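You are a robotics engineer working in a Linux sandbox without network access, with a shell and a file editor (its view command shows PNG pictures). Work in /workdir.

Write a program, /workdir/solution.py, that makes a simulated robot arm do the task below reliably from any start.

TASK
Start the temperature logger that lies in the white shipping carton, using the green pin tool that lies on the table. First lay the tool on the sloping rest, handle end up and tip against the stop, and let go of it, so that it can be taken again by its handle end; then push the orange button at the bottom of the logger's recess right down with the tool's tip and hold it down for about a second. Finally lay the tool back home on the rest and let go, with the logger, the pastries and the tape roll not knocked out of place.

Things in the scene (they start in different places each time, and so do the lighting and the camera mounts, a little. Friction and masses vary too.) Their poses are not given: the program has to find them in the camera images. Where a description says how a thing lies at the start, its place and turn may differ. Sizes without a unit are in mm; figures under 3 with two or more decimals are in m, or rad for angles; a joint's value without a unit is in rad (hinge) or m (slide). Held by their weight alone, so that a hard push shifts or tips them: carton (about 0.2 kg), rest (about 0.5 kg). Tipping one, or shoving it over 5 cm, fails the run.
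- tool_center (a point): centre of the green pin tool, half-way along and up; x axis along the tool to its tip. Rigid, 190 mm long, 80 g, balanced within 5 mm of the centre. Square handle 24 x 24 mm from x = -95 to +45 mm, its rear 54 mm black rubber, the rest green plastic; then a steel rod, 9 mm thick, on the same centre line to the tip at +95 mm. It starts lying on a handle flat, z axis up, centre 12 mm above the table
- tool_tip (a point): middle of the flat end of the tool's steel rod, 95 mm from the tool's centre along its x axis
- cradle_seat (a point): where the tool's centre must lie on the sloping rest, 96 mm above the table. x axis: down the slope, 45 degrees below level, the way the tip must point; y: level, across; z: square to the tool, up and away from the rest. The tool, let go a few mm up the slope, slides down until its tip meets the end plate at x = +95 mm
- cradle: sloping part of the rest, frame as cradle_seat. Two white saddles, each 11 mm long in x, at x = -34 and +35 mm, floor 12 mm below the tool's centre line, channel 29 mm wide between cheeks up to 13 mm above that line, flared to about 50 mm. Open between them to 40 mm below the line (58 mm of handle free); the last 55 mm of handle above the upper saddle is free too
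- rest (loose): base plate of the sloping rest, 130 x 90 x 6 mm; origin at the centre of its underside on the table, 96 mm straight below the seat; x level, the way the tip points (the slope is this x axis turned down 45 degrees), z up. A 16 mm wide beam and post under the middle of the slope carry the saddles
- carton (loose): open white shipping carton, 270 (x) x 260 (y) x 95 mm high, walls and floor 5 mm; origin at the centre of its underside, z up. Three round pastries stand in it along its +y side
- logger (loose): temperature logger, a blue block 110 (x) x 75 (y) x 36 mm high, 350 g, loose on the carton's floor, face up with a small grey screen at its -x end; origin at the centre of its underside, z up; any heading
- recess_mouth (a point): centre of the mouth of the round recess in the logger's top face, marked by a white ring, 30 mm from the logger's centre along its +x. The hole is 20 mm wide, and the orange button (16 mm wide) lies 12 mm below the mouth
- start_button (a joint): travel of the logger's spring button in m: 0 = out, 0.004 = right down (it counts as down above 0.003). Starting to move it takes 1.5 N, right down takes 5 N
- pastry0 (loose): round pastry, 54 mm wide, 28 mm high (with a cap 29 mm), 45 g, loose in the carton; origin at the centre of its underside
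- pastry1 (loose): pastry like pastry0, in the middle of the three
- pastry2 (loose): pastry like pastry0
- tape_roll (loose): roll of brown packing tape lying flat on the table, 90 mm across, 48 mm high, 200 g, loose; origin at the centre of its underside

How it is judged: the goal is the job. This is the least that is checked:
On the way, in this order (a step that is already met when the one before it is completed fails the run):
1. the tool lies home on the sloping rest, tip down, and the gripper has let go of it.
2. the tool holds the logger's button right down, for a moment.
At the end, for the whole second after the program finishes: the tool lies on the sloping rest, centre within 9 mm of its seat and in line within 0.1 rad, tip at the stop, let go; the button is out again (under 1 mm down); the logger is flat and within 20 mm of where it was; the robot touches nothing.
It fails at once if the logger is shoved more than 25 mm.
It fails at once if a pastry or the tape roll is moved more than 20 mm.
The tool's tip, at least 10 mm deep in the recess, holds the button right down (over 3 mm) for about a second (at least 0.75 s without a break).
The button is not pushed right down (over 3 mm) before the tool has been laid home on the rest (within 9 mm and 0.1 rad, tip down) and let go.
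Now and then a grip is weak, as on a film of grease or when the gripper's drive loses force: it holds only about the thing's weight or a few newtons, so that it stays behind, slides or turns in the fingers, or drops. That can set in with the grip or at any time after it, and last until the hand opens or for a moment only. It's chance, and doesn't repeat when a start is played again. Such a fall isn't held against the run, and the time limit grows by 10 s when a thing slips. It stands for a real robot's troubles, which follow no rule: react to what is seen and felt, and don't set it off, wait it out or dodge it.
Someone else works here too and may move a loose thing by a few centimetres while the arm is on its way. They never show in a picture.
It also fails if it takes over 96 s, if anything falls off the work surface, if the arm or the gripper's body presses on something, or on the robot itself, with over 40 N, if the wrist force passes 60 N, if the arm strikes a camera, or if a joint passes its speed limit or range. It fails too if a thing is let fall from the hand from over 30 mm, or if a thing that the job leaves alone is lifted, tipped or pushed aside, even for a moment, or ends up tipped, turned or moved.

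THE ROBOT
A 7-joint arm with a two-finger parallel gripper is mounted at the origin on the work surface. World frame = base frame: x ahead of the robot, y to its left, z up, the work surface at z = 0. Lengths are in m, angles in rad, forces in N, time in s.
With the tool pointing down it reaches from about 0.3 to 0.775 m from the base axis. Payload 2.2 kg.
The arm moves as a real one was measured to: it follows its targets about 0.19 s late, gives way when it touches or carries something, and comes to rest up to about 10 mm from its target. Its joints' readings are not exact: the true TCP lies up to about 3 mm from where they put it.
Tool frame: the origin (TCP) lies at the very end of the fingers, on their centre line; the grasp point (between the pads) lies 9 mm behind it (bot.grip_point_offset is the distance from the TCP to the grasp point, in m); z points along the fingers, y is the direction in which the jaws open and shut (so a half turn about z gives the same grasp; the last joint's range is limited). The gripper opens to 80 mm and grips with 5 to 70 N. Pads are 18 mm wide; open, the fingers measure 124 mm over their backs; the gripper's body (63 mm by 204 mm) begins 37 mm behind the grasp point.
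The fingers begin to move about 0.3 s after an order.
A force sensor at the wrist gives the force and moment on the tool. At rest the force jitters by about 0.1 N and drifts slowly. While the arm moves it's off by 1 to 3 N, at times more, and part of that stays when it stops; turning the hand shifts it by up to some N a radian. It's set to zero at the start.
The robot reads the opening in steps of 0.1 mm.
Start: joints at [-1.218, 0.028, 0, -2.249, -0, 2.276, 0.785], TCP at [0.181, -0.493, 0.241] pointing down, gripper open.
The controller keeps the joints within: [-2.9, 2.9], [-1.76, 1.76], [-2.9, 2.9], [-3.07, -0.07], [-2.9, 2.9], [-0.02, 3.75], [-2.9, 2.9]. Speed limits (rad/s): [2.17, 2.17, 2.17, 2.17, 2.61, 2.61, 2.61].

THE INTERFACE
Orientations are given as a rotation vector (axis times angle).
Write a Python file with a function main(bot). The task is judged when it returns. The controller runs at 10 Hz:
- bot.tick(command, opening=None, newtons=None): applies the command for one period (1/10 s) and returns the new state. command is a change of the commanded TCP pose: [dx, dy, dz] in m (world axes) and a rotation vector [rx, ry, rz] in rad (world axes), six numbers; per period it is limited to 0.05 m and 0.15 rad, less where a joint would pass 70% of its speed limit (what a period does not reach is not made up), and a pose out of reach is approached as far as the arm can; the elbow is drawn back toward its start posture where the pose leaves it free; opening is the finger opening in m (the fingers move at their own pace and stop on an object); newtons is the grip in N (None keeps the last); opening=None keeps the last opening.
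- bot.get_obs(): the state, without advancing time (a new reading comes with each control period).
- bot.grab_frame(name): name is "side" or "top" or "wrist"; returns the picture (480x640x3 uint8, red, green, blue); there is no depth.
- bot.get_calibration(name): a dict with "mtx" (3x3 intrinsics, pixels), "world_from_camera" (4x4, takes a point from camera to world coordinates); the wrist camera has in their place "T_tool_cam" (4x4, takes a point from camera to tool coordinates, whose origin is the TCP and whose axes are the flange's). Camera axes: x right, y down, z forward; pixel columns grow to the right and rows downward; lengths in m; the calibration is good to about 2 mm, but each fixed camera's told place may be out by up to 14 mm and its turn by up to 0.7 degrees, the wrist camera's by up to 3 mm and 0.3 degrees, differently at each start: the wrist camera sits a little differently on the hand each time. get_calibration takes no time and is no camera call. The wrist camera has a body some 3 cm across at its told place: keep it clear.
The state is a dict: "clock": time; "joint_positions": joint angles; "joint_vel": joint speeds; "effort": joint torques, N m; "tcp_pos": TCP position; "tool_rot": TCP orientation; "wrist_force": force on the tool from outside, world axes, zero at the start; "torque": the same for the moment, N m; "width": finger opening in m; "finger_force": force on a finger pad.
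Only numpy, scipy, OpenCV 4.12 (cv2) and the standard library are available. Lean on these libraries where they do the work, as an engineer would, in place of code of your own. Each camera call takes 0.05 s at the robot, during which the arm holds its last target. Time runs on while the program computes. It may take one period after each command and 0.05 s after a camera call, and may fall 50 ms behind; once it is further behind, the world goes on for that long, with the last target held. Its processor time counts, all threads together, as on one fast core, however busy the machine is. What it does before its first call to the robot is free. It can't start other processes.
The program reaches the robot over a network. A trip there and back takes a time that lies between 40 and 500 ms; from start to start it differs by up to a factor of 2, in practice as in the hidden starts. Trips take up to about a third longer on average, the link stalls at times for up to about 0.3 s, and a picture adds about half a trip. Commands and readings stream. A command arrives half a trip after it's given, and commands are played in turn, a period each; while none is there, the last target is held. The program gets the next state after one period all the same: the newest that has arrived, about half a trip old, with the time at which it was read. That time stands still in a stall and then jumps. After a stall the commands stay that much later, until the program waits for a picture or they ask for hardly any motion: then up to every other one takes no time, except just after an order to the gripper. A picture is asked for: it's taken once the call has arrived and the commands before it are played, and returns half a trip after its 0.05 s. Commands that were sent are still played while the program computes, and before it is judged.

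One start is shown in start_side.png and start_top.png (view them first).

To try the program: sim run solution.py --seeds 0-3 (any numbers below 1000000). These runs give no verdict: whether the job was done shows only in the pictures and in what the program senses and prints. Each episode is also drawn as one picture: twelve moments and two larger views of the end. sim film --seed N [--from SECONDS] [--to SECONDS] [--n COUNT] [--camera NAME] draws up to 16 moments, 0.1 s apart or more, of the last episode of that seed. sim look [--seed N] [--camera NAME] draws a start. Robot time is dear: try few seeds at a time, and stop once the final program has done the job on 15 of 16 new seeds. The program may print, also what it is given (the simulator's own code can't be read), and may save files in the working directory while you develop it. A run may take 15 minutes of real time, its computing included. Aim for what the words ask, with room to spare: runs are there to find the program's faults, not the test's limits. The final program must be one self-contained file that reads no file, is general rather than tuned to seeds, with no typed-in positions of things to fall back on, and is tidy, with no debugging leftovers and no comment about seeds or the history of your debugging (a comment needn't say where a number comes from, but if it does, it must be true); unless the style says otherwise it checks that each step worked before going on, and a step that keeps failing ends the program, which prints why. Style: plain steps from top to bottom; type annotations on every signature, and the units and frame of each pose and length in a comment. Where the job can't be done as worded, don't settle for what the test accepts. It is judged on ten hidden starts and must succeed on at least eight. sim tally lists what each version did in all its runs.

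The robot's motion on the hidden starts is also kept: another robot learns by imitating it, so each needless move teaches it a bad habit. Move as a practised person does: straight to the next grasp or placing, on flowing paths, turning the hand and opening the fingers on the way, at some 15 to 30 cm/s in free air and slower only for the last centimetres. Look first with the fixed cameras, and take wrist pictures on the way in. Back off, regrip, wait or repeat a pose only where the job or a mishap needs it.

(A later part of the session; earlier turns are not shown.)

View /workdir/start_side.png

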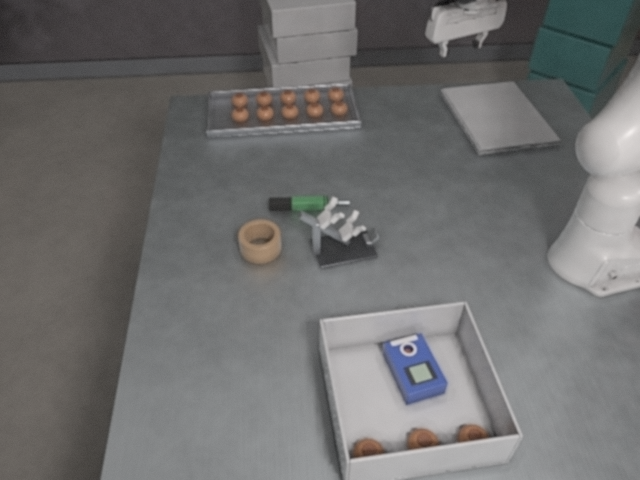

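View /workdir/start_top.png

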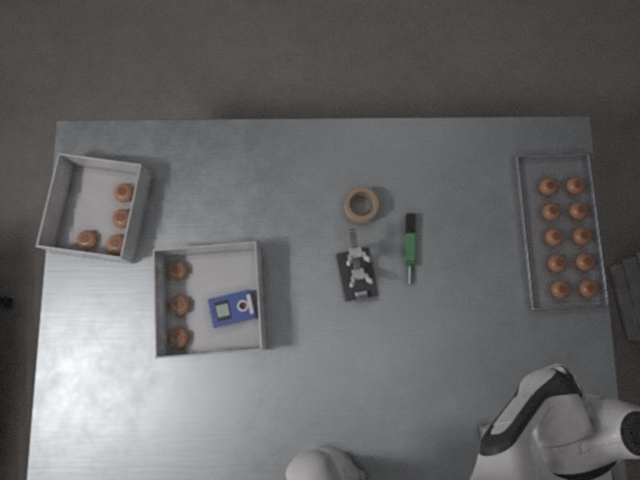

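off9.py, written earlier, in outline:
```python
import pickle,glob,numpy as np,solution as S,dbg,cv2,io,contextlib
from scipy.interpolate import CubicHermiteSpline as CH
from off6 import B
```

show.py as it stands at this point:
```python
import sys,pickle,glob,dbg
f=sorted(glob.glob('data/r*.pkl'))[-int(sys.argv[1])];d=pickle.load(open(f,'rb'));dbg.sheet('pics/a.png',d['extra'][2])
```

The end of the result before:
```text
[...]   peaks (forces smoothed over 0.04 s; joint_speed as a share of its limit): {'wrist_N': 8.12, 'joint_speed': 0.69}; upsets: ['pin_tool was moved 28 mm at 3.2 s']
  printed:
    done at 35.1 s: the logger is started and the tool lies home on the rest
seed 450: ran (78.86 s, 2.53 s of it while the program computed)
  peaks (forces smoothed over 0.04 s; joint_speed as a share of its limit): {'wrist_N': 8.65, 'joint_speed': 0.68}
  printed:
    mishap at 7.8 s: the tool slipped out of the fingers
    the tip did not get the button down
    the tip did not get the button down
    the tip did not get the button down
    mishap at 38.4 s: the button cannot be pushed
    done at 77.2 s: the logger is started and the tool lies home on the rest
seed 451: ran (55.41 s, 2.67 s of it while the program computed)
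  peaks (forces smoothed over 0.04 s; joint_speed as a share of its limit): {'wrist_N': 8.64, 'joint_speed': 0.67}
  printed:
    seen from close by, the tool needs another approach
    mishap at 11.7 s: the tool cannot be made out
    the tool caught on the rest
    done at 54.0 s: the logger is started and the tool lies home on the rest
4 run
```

```bash
cd /workdir && sim film --seed 450 --from 27 --to 38.5 --n 16 --camera wrist; cp pics/film_*_451.png pics/a.png; cp pics/film_*_450.png pics/b.png
```

View /workdir/pics/part_14_450.png

View /workdir/pics/b.png

View /workdir/pics/a.png

```text
picture: /workdir/pics/part_14_450.png
```

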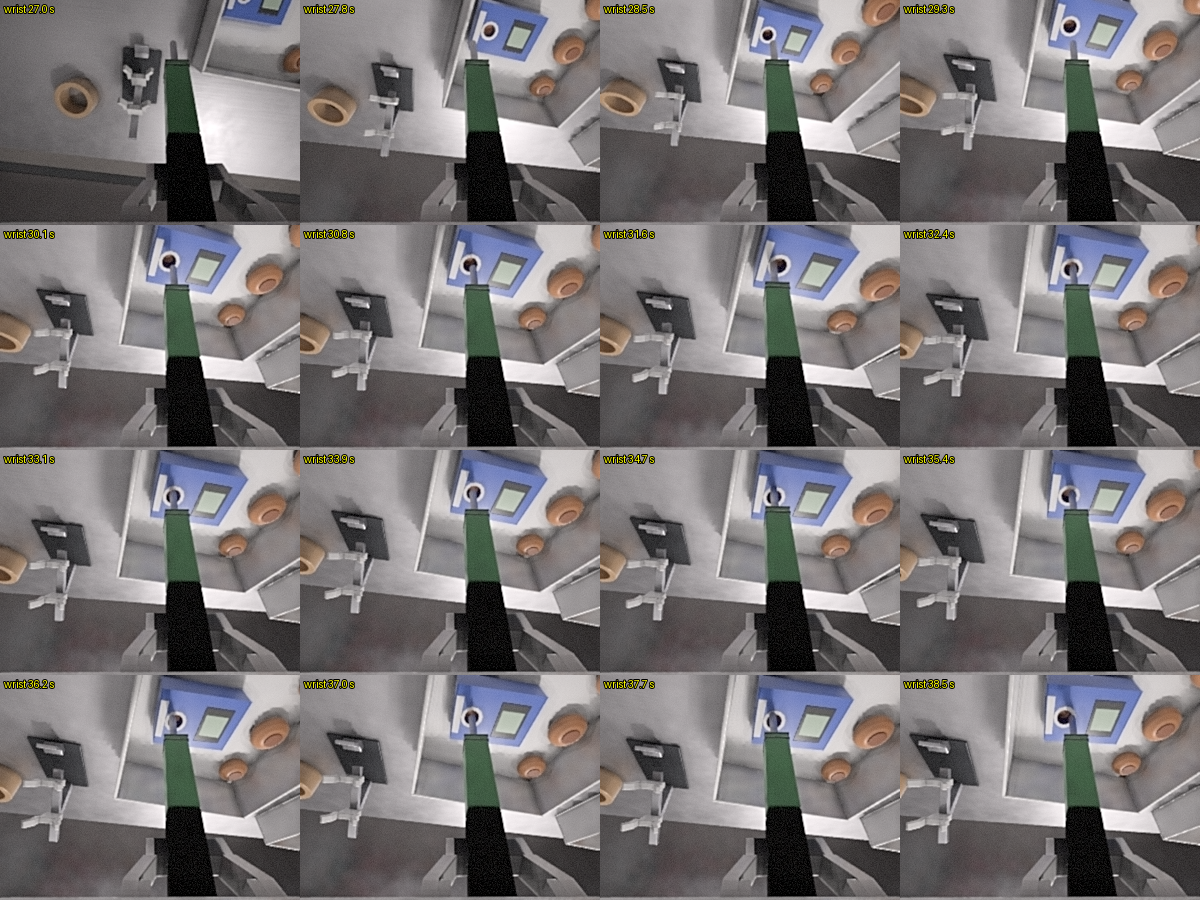

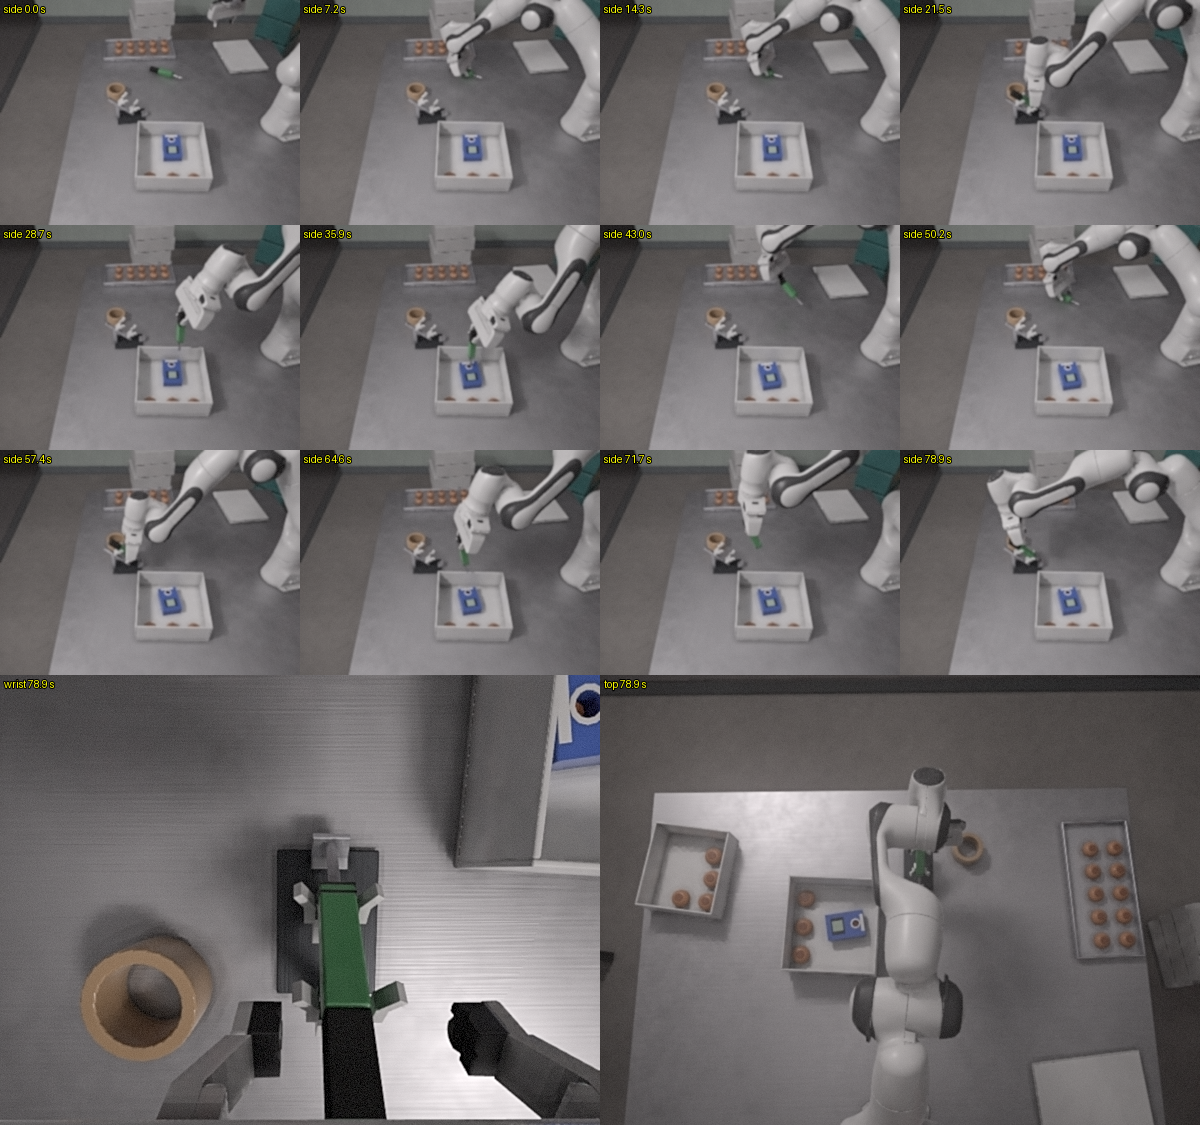

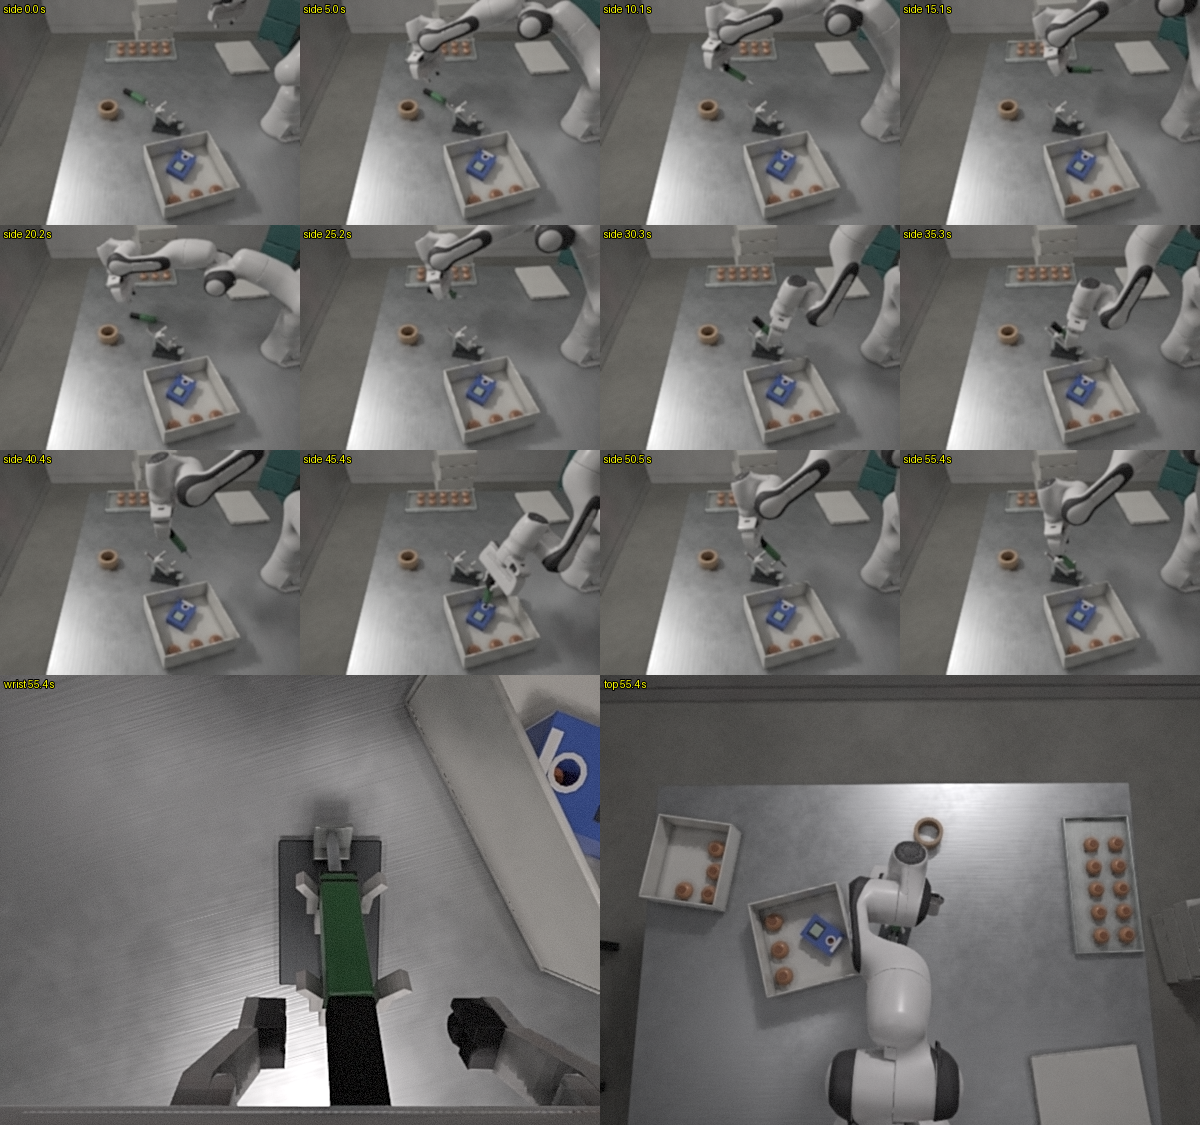

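```bash
cd /workdir && sim tally | tail -2; sim film --seed 451 --from 8.5 --to 12.5 --n 8 --camera wrist; cp solution.py v9.py; sed -n '/^def press_button/,/^def put_down/p' solution.py >/dev/null; echo '# h' >> dev.py; sim run dev.py --seeds 450 > o.txt; grep -v -e ' open ' o.txt | cut -c1-135 | grep -v -E 'sup 0\.[0-2]' | sed -n '/take_by/,$p' | head -50
```

View /workdir/pics/part_15_451.png

```text
version 27, dev.py: 2 runs, on seeds 436,438; peak wrist force 8 N, highest fall 2 mm, largest shift of a thing to be left alone 0 mm
version 28, solution.py as it stands: 12 runs, on seeds 440-451; peak wrist force 9 N, highest fall 6 mm, largest shift of a thing to be left alone 27 mm
picture: /workdir/pics/part_15_451.png
    14.7 take_by_handle_end
      17.1 close_on err [-3.9  0.9  2. ] [ 0.7 -0.2 -0.1] F [-0.  -0.7  0.2] w 0.023452 ff 49.4 q [-0.08  1.03 -0.03 -0.91 -0.06  1.66 
       fit tool pos [646.2 -87.9 135.9] ypr [-177.2   44.8    2.1] d [-1.   0.4  1.2] [-1.5  0.5  0.2] sup 0.85
       held [-62.5  -2.1 -10.4] 29.2 tip [ 85.9   2.1 132.4]
    18.2 carry_to_logger
       fit tool pos [478.3  86.  216.9] ypr [155.5  87.5 -34.6] d [ 0.2 -0.   0.2] [-0.   0.2 -0.1] sup 0.82
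       held [-62.7  -2.1 -10.7] 29.0 tip [ 85.9   2.2 132.6]
       fit ring pos [501.5  91.8  40.4] ypr [ 0.  0. -0.] d [ 0.6 -0.8 -0.6] [ 0.  0. -0.] sup 0.89
    22.0 press_button
       fit tool pos [498.3  90.8 153.9] ypr [ 99.   88.1 -90.9] d [ 0.  0. -0.] [ 0.  -0.1 -0. ] sup 0.84
       held [-62.7  -2.  -10.7] 29.1 tip [ 86.    2.1 132.6]
       fit ring pos [501.5  92.9  40.1] ypr [ 0.  0. -0.] d [ 0.4 -0.4 -0.9] [ 0.  0. -0.] sup 0.89
    25.4 carry_to_rest
    28.3 lay_on_rest
       fit tool pos [647.5 -78.2 167.6] ypr [-176.5   44.3    1.4] d [-0.3  0.1  0.1] [-0.1 -0.3  0. ] sup 0.87
       held [-62.4  -2.2 -10.5] 29.3 tip [ 86.3   2.1 132.1]
       fit rest pos [672.2 -90.    1.3] ypr [-178.    -0.1    0.7] d [-0.2 -1.7  1.3] [-0.2 -0.1  0.7] sup 0.84
    28.8 lower_into_saddles
       seat offset [-16.8   0.2   4.9]
    the tool caught on the rest
       fit tool pos [649.7 -88.6 184.9] ypr [-177.7   45.2    0.7] d [-0. -0.  0.] [-0. -0.  0.] sup 0.88
       held [-62.4  -2.2 -10.5] 29.3 tip [ 86.3   2.2 132.1]
       fit rest pos [673.2 -91.    0.9] ypr [-178.6   -0.1    0.9] d [-0.9 -2.   0.9] [-0.7 -0.1  0.9] sup 0.85
    32.5 lower_into_saddles
       seat offset [-11.6  -0.8   3.9]
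    35.2 back_off
       fit rest pos [671.6 -90.8  -2.2] ypr [-178.8    0.1   -0.3] d [-2.3  1.2 -2.2] [-0.2  0.1 -0.3] sup 0.48
       fit rest pos [672.3 -90.7  -1. ] ypr [-178.7   -0.5    1.3] d [3.3 3.  3. ] [ 0.1 -0.5  0.4] sup 0.78
       fit tool pos [671.9 -90.   93.6] ypr [-178.5   44.5    1.2] d [ 1.9  1.5 -0.2] [-0.8  0.   0.1] sup 0.91
    done at 36.6 s: the logger is started and the tool lies home on the rest
    /workdir/data/r1799224913.4.pkl
seed 450 drawn, picture: /workdir/pics/film_118_450.png
1 run
```

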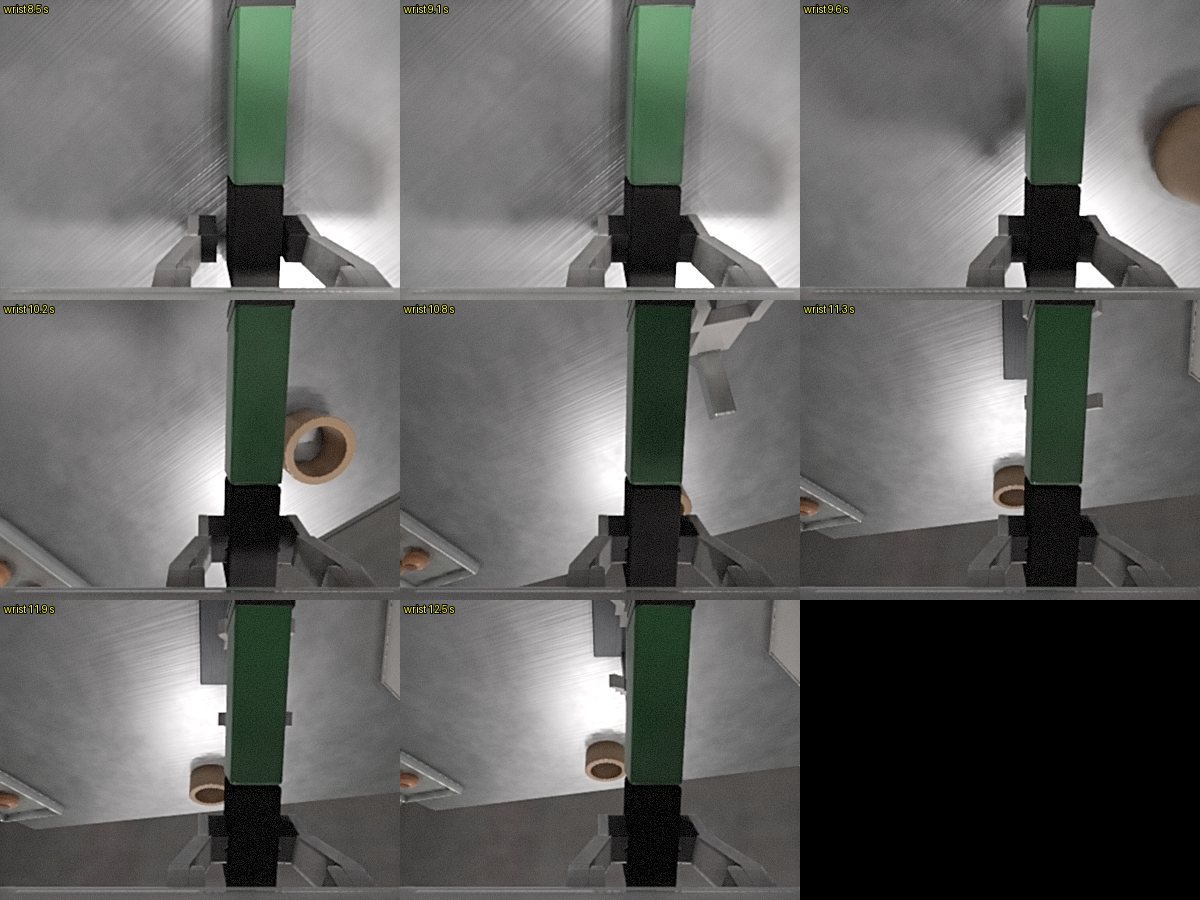

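```bash
cd /workdir && sim film --seed 450 --from 22.0 --to 26.5 --n 16 --camera wrist; python - <<'E'
import cv2,numpy as np
a=cv2.imread('pics/part_14_450.png');b=cv2.imread('pics/part_16_450.png')
def t(x,k):r,c=divmod(k,4);return cv2.resize(x[r*225+10:r*225+80,c*300+145:c*300+215],None,fx=3.4,fy=3.4,interpolation=cv2.INTER_CUBIC)
cv2.imwrite('pics/b.png',np.vstack([np.hstack([t(x,k) for k in range(s,s+8)]) for x,s in[(a,0),(a,8),(b,0),(b,8)]]))
E
cat > an16.py <<'E'
import pickle,glob,numpy as np,solution as S,dbg,io,contextlib
from off9 import view
np.set_printoptions(precision=1,suppress=True,linewidth=220,sign=' ',floatmode='fixed')
for f in sorted(glob.glob('data/r*.pkl'))[-26:]:
    d=pickle.load(open(f,'rb'));ev=d['extra'][0];L=d['log']
    for k,(i,n) in enumerate(ev):
        if n!='press_button':continue
        p=[p for p in d['pics'] if p[4]>=i][0];a,v=view(d,p);H=a.hand_in(v)
        with contextlib.redirect_stdout(io.StringIO()):
          try:
            T=S.fit_tool(v,[(H@S.inv(S.end_grip(a))@S.pose(x=x),(0.01, 0.002, 0.005, 0.015, 0.1, 0.01)) for x in(-.007,0)],a.fingers_in(v));m=S.measure_mouth(a,v,T@S.TIP,T)
          except S.Mishap:continue
        held=S.inv(H)@T;F0=p[3]['wrist_force'][2];R=S.pose(yaw=S.bearing(m))[:3,:3]
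        P=np.array([[*((S.hand_pose(l[3]['joint_positions'])@held@S.TIP-m)[:3,3]@R*1e3),l[3]['wrist_force'][2]-F0] for l in L[p[4]:p[4]+40]])
        j=np.argmax(P[:,2]<1);c=np.argmax(P[:,3]>3);print(f[12:-4],'at mouth',P[j,:2],'at 3N',P[c],'deepest %.1f'%P[:,2].min())
E
python an16.py; sim run dev.py --seeds 451 > o.txt; sed -n 1,32p o.txt | cut -c1-135 | grep -v -E 'rest.*sup 0\.[0-2]'; python show.py 1
```

View /workdir/pics/b.png

```text
picture: /workdir/pics/part_16_450.png
0192.1 at mouth [ 1.8 -2.8] at 3N [ -2.4   0.3 -15.7   3.6] deepest -17.8
0195.2 at mouth [-1.4  0.3] at 3N [ -0.6   0.0 -15.4   3.8] deepest -17.3
0201.2 at mouth [ 2.1 -0.7] at 3N [  1.5   0.3 -17.4   3.6] deepest -18.9
1062.8 at mouth [ 0.8 -1.0] at 3N [  3.2  -0.3 -15.2   3.3] deepest -18.1
1073.3 at mouth [ 1.5 -0.3] at 3N [  2.1  -0.3 -17.2   3.0] deepest -19.2
1086.3 at mouth [ 0.1 -3.1] at 3N [  3.4   1.1 -17.4   3.2] deepest -19.3
1258.0 at mouth [-0.5 -1.1] at 3N [  2.9  -0.4 -15.5   3.4] deepest -18.6
1262.6 at mouth [-4.0 -2.2] at 3N [ -5.5  -0.9 -15.6   3.3] deepest -19.3
1267.2 at mouth [-1.1 -0.7] at 3N [ -3.0  -0.5 -16.8   3.1] deepest -18.6
1287.6 at mouth [-0.1 -0.1] at 3N [  2.7   0.2 -15.7   3.5] deepest -17.7
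2221.6 at mouth [ 0.2 -1.6] at 3N [  2.7   0.6 -16.5   3.3] deepest -18.9
2479.5 at mouth [ 0.2 -2.2] at 3N [  2.7   1.5 -17.6   3.7] deepest -18.9
2843.5 at mouth [-2.0  1.4] at 3N [ -2.6  -2.9 -17.3   3.0] deepest -19.2
2854.6 at mouth [ 3.7 -0.5] at 3N [ -1.1   0.1 -17.2   3.7] deepest -18.5
3139.8 at mouth [-0.3 -0.5] at 3N [ -3.5  -0.4 -15.6   3.4] deepest -17.8
3141.5 at mouth [-0.2 -0.3] at 3N [ -1.9   0.1 -15.9   3.6] deepest -18.1
3339.2 at mouth [-0.5  2.8] at 3N [  2.3  -0.9 -17.3   3.5] deepest -19.4
3687.6 at mouth [-0.6 -0.1] at 3N [ -2.2   0.2 -16.6   3.3] deepest -19.0
3688.5 at mouth [-1.3  0.2] at 3N [ -3.3   0.0 -15.5   3.6] deepest -17.3
3691.4 at mouth [ 0.3  4.6] at 3N [ -0.2  -1.7 -18.8   3.3] deepest -20.7
3731.2 at mouth [ 1.6 -1.1] at 3N [ -6.2  -1.3 -15.3   3.6] deepest -18.8
4137.1 at mouth [-0.6 -0.5] at 3N [ -3.2   0.1 -18.3   3.5] deepest -20.3
4913.4 at mouth [-0.8 -2.7] at 3N [  3.2  -2.1 -15.3   3.0] deepest -17.3
seed 451: ran (56.25 s, 2.73 s of it while the program computed)
  peaks (forces smoothed over 0.04 s; joint_speed as a share of its limit): {'wrist_N': 8.79, 'joint_speed': 0.67}
  printed:
    0.0 pick_up
    0.0 approach
       fit tool pos [ 633.9 -201.1    7.2] ypr [138.8   0.   -0.1] d [ 0.7 -0.8 -4.8] [ 0.3  0.  -0.1] sup 0.94
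    seen from close by, the tool needs another approach
    4.6 approach
       fit tool pos [ 634.2 -200.4    7.4] ypr [138.7   0.    0. ] d [ 1.3 -0.3 -4.6] [0.1 0.  0. ] sup 0.95
      8.8 close_on err [-2.1  0.7 -0.4] [0.1 0.3 0. ] F [-0.2 -0.2  2.7] w 0.023452 ff 49.8 q [-0.42  1.22  0.1  -0.9  -0.    1.88 -2.0
    8.8 carry_to_rest
    11.4 lay_on_rest
       fit tool pos [468.8 -15.6 162.2] ypr [163.8  41.7  -0. ] d [-0.  -1.9 -4.5] [-0.5 -0.1  0.3] sup 0.43
       fit tool pos [468.8 -15.7 162.2] ypr [163.8  41.6   0. ] d [-12.   -1.9  -4.4] [-0.5 -0.1  0.3] sup 0.44
       fit tool pos [468.8 -15.6 162.2] ypr [163.8  41.6  -0. ] d [12.  -1.9 -4.5] [-0.5 -0.1  0.3] sup 0.44
      !! 11.9 measure_grip: the tool cannot be made out
      !! 11.9 lay_on_rest: the tool cannot be made out
    mishap at 11.9 s: the tool cannot be made out
    11.9 recover
    11.9 put_down
      18.2 settle err [-2.  -4.1 -4.8] [-1.  -0.1 -1.4] F [ 0.   0.9 -0.5] w 0.023881 ff 12.0 q [-0.35  1.35 -0.03 -0.6   0.02  1.51 -2
      18.7 open err [-3.9 -3.2  2.7] [-1.   0.4 -0.8] F [ 0.1 -0.  -0.4] w 0.030745 ff 0.0 q [-0.36  1.4  -0.02 -0.54  0.01  1.5  -2.43
    19.7 find_tool
       fit tool pos [ 583.  -236.9    8.6] ypr [162.4   0.1   0. ] d [ 0.1 -0.1 -3.4] [-0.3  0.1  0. ] sup 0.89
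    20.1 pick_up
    20.1 approach
       fit tool pos [ 582.6 -237.7    8.4] ypr [162.7   0.1   0. ] d [ 0.7 -0.1 -3.6] [0.  0.1 0. ] sup 0.92
      23.9 close_on err [ 2.4 -0.9 -1.4] [ 0.   0.  -0.2] F [ 0.7 -0.5 -0.1] w 0.023738000000000002 ff 49.6 q [-0.35  0.98 -0.03 -1.34 
    23.9 carry_to_rest
    26.4 lay_on_rest
       fit tool pos [467.2 -15.3 171.8] ypr [166.2  43.7   1. ] d [-1.2  1.1  2. ] [0.7 0.4 0.1] sup 0.83
       held [16.2 -1.3 -3.1] 59.6 tip [69.6 -2.2 37.2]
```

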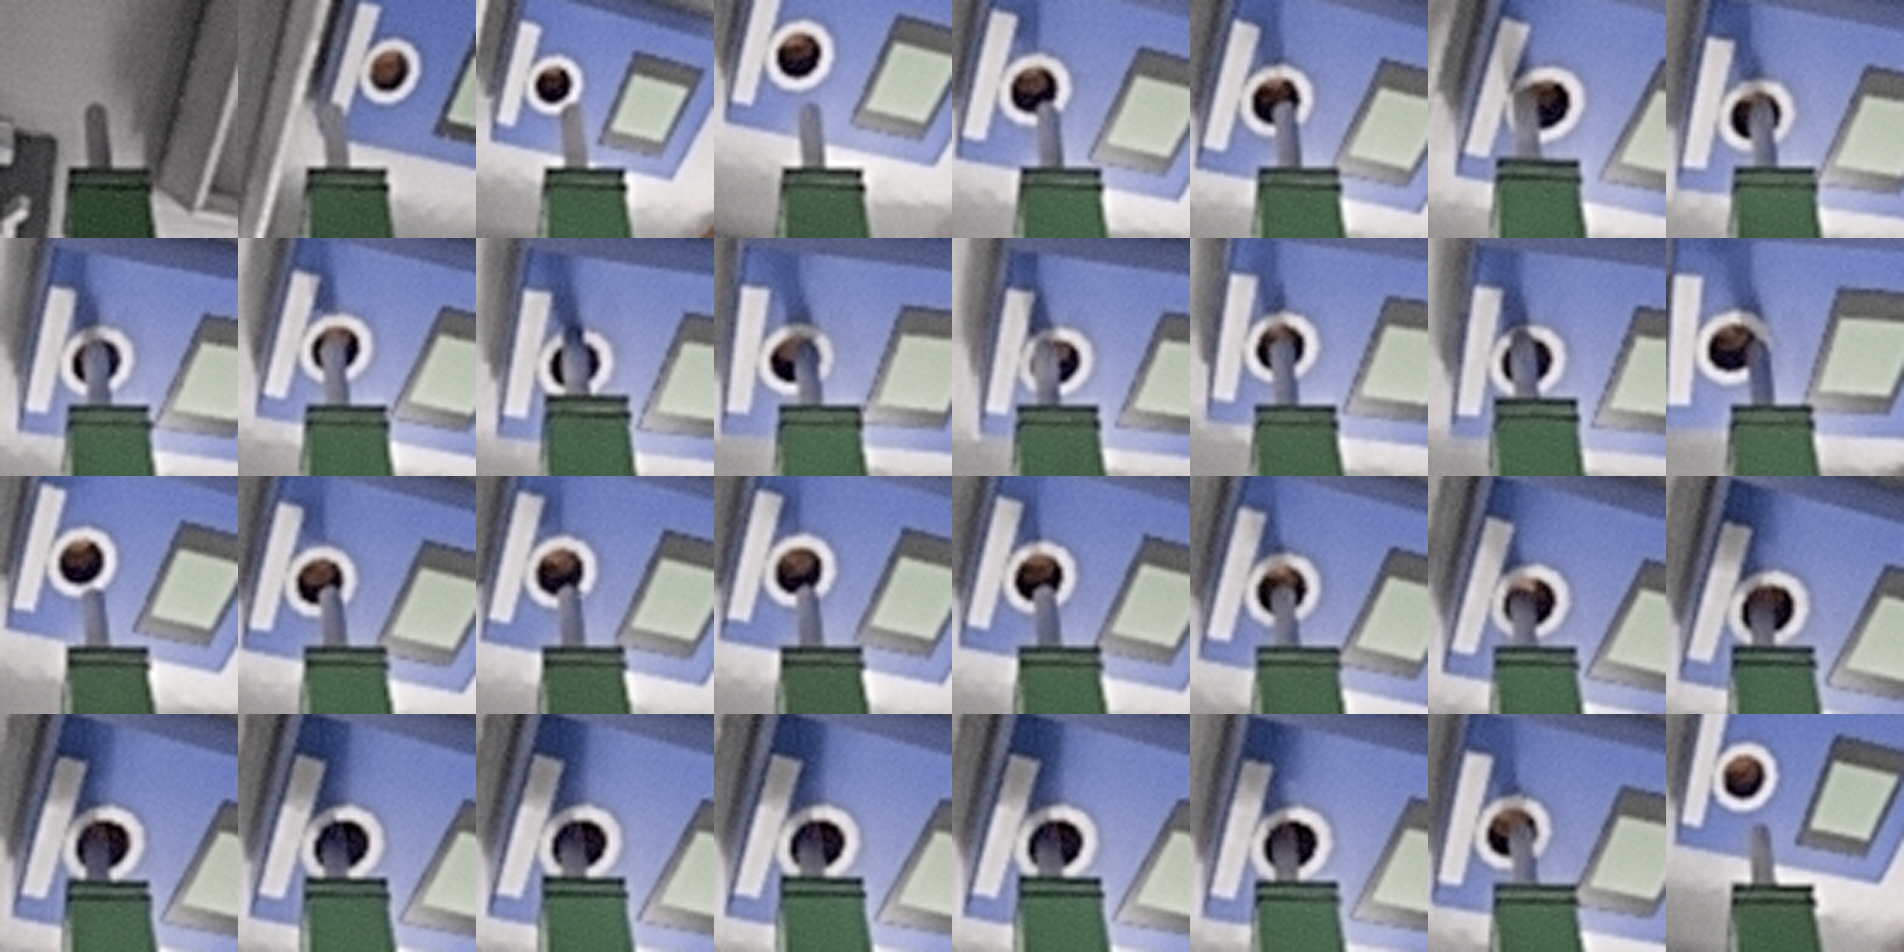

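```bash
cd /workdir && cat >> an16.py <<'E'
        G=d['extra'][1];Q=np.array([(G[q][0]@held@S.TIP-m)[2,3]*1e3 for q in range(p[4],p[4]+j+3)])
        if abs(P[j,:2]).max()>2.1 or f[12:-4] in('3141.5','0195.2'):
            TR=np.array([G[q][1][:3]@R*1e3 for q in range(p[4],p[4]+j+3)])
            for nm,x in(('goalz',Q),('z',P[:j+3,2]),('rad',P[:j+3,0]),('tan',P[:j+3,1]),('trimr',TR[:,0]),('trimt',TR[:,1])):print('   %6s'%nm,' '.join('%5.1f'%u for u in x))
E
python an16.py | grep -B1 '^   ' | cut -c1-150
```

View /workdir/pics/a.png

```text
0195.2 at mouth [-1.4  0.3] at 3N [ -0.6   0.0 -15.4   3.8] deepest -17.3
    goalz  15.1  14.4  13.0  10.9   8.5   5.6   2.3  -1.3  -4.9  -8.2 -10.5 -11.8 -12.1
        z  20.1  20.3  20.2  19.5  17.9  15.5  12.2   9.1   5.6   2.8  -0.9  -4.6  -7.4
      rad   7.3   7.6   7.6   7.3   6.5   5.2   3.6   1.8   0.0  -0.8  -1.4  -1.5  -1.4
      tan  -3.1  -2.9  -2.7  -2.2  -1.3  -0.5   0.2   0.5   0.6   0.6   0.3   0.1  -0.1
    trimr   9.8   8.4   6.9   5.5   4.1   2.8   1.7   0.8   0.2  -0.1  -0.3  -0.3  -0.2
    trimt  -0.5   0.1   0.6   1.1   1.5   1.7   1.7   1.6   1.4   1.3   1.2   1.1   1.1
--
1086.3 at mouth [ 0.1 -3.1] at 3N [  3.4   1.1 -17.4   3.2] deepest -19.3
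    goalz  16.0  15.3  13.8  11.7   9.2   6.3   3.0  -0.7  -4.4  -7.8 -10.3 -11.6 -11.9
        z  20.9  21.0  21.0  20.2  18.4  15.6  12.4   9.0   5.5   2.3  -1.5  -3.8  -3.9
      rad  -1.5  -1.2  -0.6  -0.5  -0.9  -1.1  -1.1  -0.9  -0.7  -0.3   0.1   0.7   0.8
      tan   0.2   0.2   0.6   1.1   1.8   2.2   1.6   0.0  -1.5  -2.1  -3.1  -2.7  -2.5
    trimr   4.5   4.9   5.1   5.3   5.3   5.4   5.5   5.6   5.7   5.8   5.8   5.7   5.5
    trimt   1.0   0.8   0.6   0.3  -0.2  -0.8  -1.5  -2.0  -2.1  -1.9  -1.6  -0.9  -0.3
--
1262.6 at mouth [-4.0 -2.2] at 3N [ -5.5  -0.9 -15.6   3.3] deepest -19.3
    goalz  16.4  15.7  14.2  12.1   9.6   6.8   3.4  -0.4  -4.2  -7.7 -10.2 -11.5 -11.9 -11.9 -11.9
        z  17.6  17.9  18.5  19.1  19.0  17.8  15.0  12.5   8.3   4.8   2.9   2.9  -4.9  -7.4  -8.6
      rad   9.7  10.0  10.5  11.1  11.5  11.0   8.8   6.8   3.4   0.9  -0.3  -0.3  -4.0  -4.7  -5.1
      tan   5.6   5.7   5.5   4.7   3.5   1.8  -0.1  -1.0  -2.0  -2.3  -2.4  -2.4  -2.2  -1.0  -0.6
    trimr  26.0  24.2  22.3  20.4  18.4  16.3  14.4  12.9  11.7  11.1  11.1  11.2  11.2  10.4   8.6
    trimt   9.2   7.8   6.4   5.0   3.8   2.9   2.4   2.4   2.6   3.1   3.7   4.3   4.3   4.8   4.8
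--
2479.5 at mouth [ 0.2 -2.2] at 3N [  2.7   1.5 -17.6   3.7] deepest -18.9
    goalz  15.2  14.5  13.1  11.0   8.6   5.7   2.4  -1.2  -4.8  -8.0 -10.4 -11.6 -11.9
        z  17.1  17.2  17.3  17.3  16.6  15.2  13.9  10.2   6.9   3.2  -0.4  -3.4  -6.3
      rad  -1.3  -1.2  -1.1  -1.0  -1.3  -1.4  -1.3  -1.1  -0.8  -0.3   0.2   0.4   0.6
      tan   1.4   1.4   1.2   0.1  -1.7  -3.4  -4.1  -4.7  -4.3  -3.3  -2.2  -1.1   0.0
    trimr  50.2  50.7  51.2  51.6  52.1  52.6  53.0  53.5  53.8  54.0  54.1  54.1  54.0
    trimt -43.2 -43.4 -43.5 -43.6 -43.5 -43.1 -42.5 -41.7 -40.9 -40.1 -39.6 -39.3 -39.1
--
2854.6 at mouth [ 3.7 -0.5] at 3N [ -1.1   0.1 -17.2   3.7] deepest -18.5
    goalz  15.2  14.5  13.0  11.0   8.6   5.7   2.4  -1.3  -5.1  -8.5 -11.0 -12.3 -12.6
        z  18.5  18.7  18.7  18.0  16.9  15.0  12.6   9.2   5.8   2.6  -1.4  -5.0  -8.2
      rad   0.5   0.8   1.0   0.9   1.4   2.3   3.1   3.8   4.0   4.0   3.7   3.1   2.3
      tan  -2.4  -2.1  -2.0  -1.7  -1.4  -1.1  -0.8  -0.6  -0.5  -0.5  -0.5  -0.5  -0.4
    trimr   6.5   6.4   6.1   5.9   5.6   5.3   4.8   4.1   3.3   2.4   1.5   0.7  -0.0
    trimt   0.7   1.0   1.3   1.5   1.7   1.7   1.7   1.7   1.7   1.7   1.8   1.9   2.0
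--
3141.5 at mouth [-0.2 -0.3] at 3N [ -1.9   0.1 -15.9   3.6] deepest -18.1
    goalz  16.7  16.0  14.4  12.3   9.8   6.8   3.4  -0.3  -4.2  -7.7 -10.3 -11.6 -12.0
        z  15.2  15.2  15.3  15.5  15.6  15.3  13.7  11.2   7.8   4.1   0.2  -3.6  -6.9
      rad  -0.1  -0.1   0.1   0.4   0.8   1.2   1.5   1.3   0.9   0.4  -0.2  -0.6  -0.8
      tan  -0.7  -0.7  -0.8  -0.8  -0.9  -0.9  -0.8  -0.6  -0.5  -0.4  -0.3  -0.3  -0.2
    trimr   6.3   6.1   5.9   5.7   5.5   5.2   4.8   4.4   4.0   3.8   3.8   3.8   4.0
    trimt  -9.5  -9.7  -9.8 -10.0 -10.1 -10.2 -10.2 -10.3 -10.3 -10.3 -10.3 -10.3 -10.3
3339.2 at mouth [-0.5  2.8] at 3N [  2.3  -0.9 -17.3   3.5] deepest -19.4
    goalz  15.2  14.5  13.0  11.0   8.6   5.7   2.3  -1.3  -5.1  -8.5 -11.0 -12.3 -12.7
        z  13.6  13.7  13.8  14.0  14.0  13.5  12.0   9.8   6.7   2.7  -1.1  -5.0  -8.3
      rad  -2.8  -2.7  -2.5  -2.3  -2.1  -1.8  -1.4  -1.1  -0.8  -0.6  -0.5  -0.4  -0.3
      tan  -6.5  -5.7  -4.1  -1.5   0.5   2.2   3.1   3.1   3.2   3.5   2.8   1.4   0.3
    trimr  41.8  42.2  42.6  43.0  43.3  43.7  44.0  44.3  44.5  44.8  45.1  45.4  45.7
    trimt  -5.6  -4.7  -4.0  -3.5  -3.5  -4.0  -4.7  -5.6  -6.4  -7.1  -7.8  -8.4  -8.5
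--
3691.4 at mouth [ 0.3  4.6] at 3N [ -0.2  -1.7 -18.8   3.3] deepest -20.7
    goalz  15.4  14.7  13.3  11.3   8.8   5.9   2.6  -0.9  -4.6  -7.8 -10.2 -11.4 -11.8
        z  14.9  15.0  15.3  15.4  15.1  14.1  12.4   9.7   6.9   3.3  -0.2  -3.7  -6.8
      rad  -2.9  -2.9  -2.7  -2.6  -2.4  -1.8  -1.2  -0.7  -0.3   0.0   0.3   0.5   0.5
      tan  -4.5  -4.0  -3.2  -2.2  -0.7   0.6   1.7   2.8   3.8   4.6   4.6   4.1   3.3
    trimr -17.2 -16.9 -16.7 -16.4 -16.2 -16.0 -15.9 -15.9 -15.9 -15.9 -15.9 -16.0 -16.1
    trimt  49.0  49.8  50.6  51.2  51.6  51.7  51.6  51.3  50.8  50.0  49.2  48.3  47.6
--
4913.4 at mouth [-0.8 -2.7] at 3N [  3.2  -2.1 -15.3   3.0] deepest -17.3
    goalz  15.8  15.1  13.6  11.5   9.0   6.1   2.8  -0.9  -4.7  -8.1 -10.6 -11.9 -12.2 -12.2
        z  20.1  20.1  20.1  20.1  19.4  18.0  15.3  12.6   9.4   5.6   1.7  -2.4  -6.4  -9.3
      rad  -1.4  -1.4  -1.1  -0.8  -0.8  -1.3  -1.7  -1.7  -1.7  -1.6  -1.3  -0.8  -0.3   0.1
      tan   1.0   1.0   0.9   0.7   0.5   0.4   0.1  -0.1  -0.3  -0.8  -1.6  -2.7  -3.3  -3.2
    trimr   3.7   4.0   4.4   4.7   4.9   5.2   5.4   5.7   6.0   6.3   6.5   6.7   6.8   5.0
    trimt   1.8   1.4   1.0   0.7   0.4   0.1  -0.2  -0.4  -0.5  -0.6  -0.5  -0.2   0.4   1.0
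5008.2 at mouth [ 0.8 -2.4] at 3N [  2.2   1.9 -20.3   4.3] deepest -21.5
    goalz  16.1  15.4  13.9  11.8   9.3   6.4   3.0  -0.6  -4.4  -7.7 -10.2 -11.5 -11.9
        z  19.8  20.0  20.1  19.7  18.6  16.7  13.5   9.8   6.5   2.6  -0.1  -4.2  -7.5
      rad  -3.2  -2.9  -2.7  -2.3  -1.7  -1.1  -0.6  -0.1   0.2   0.6   0.8   0.9   0.9
      tan  -0.2  -0.2  -0.2  -0.0  -0.2  -0.9  -1.7  -2.3  -2.5  -2.6  -2.4  -1.8  -1.3
    trimr  14.4  15.2  15.9  16.6  17.2  17.6  18.0  18.2  18.2  18.2  18.1  17.9  17.7
    trimt -10.8 -10.7 -10.7 -10.7 -10.7 -10.8 -10.7 -10.5 -10.2  -9.9  -9.5  -9.1  -8.9
```

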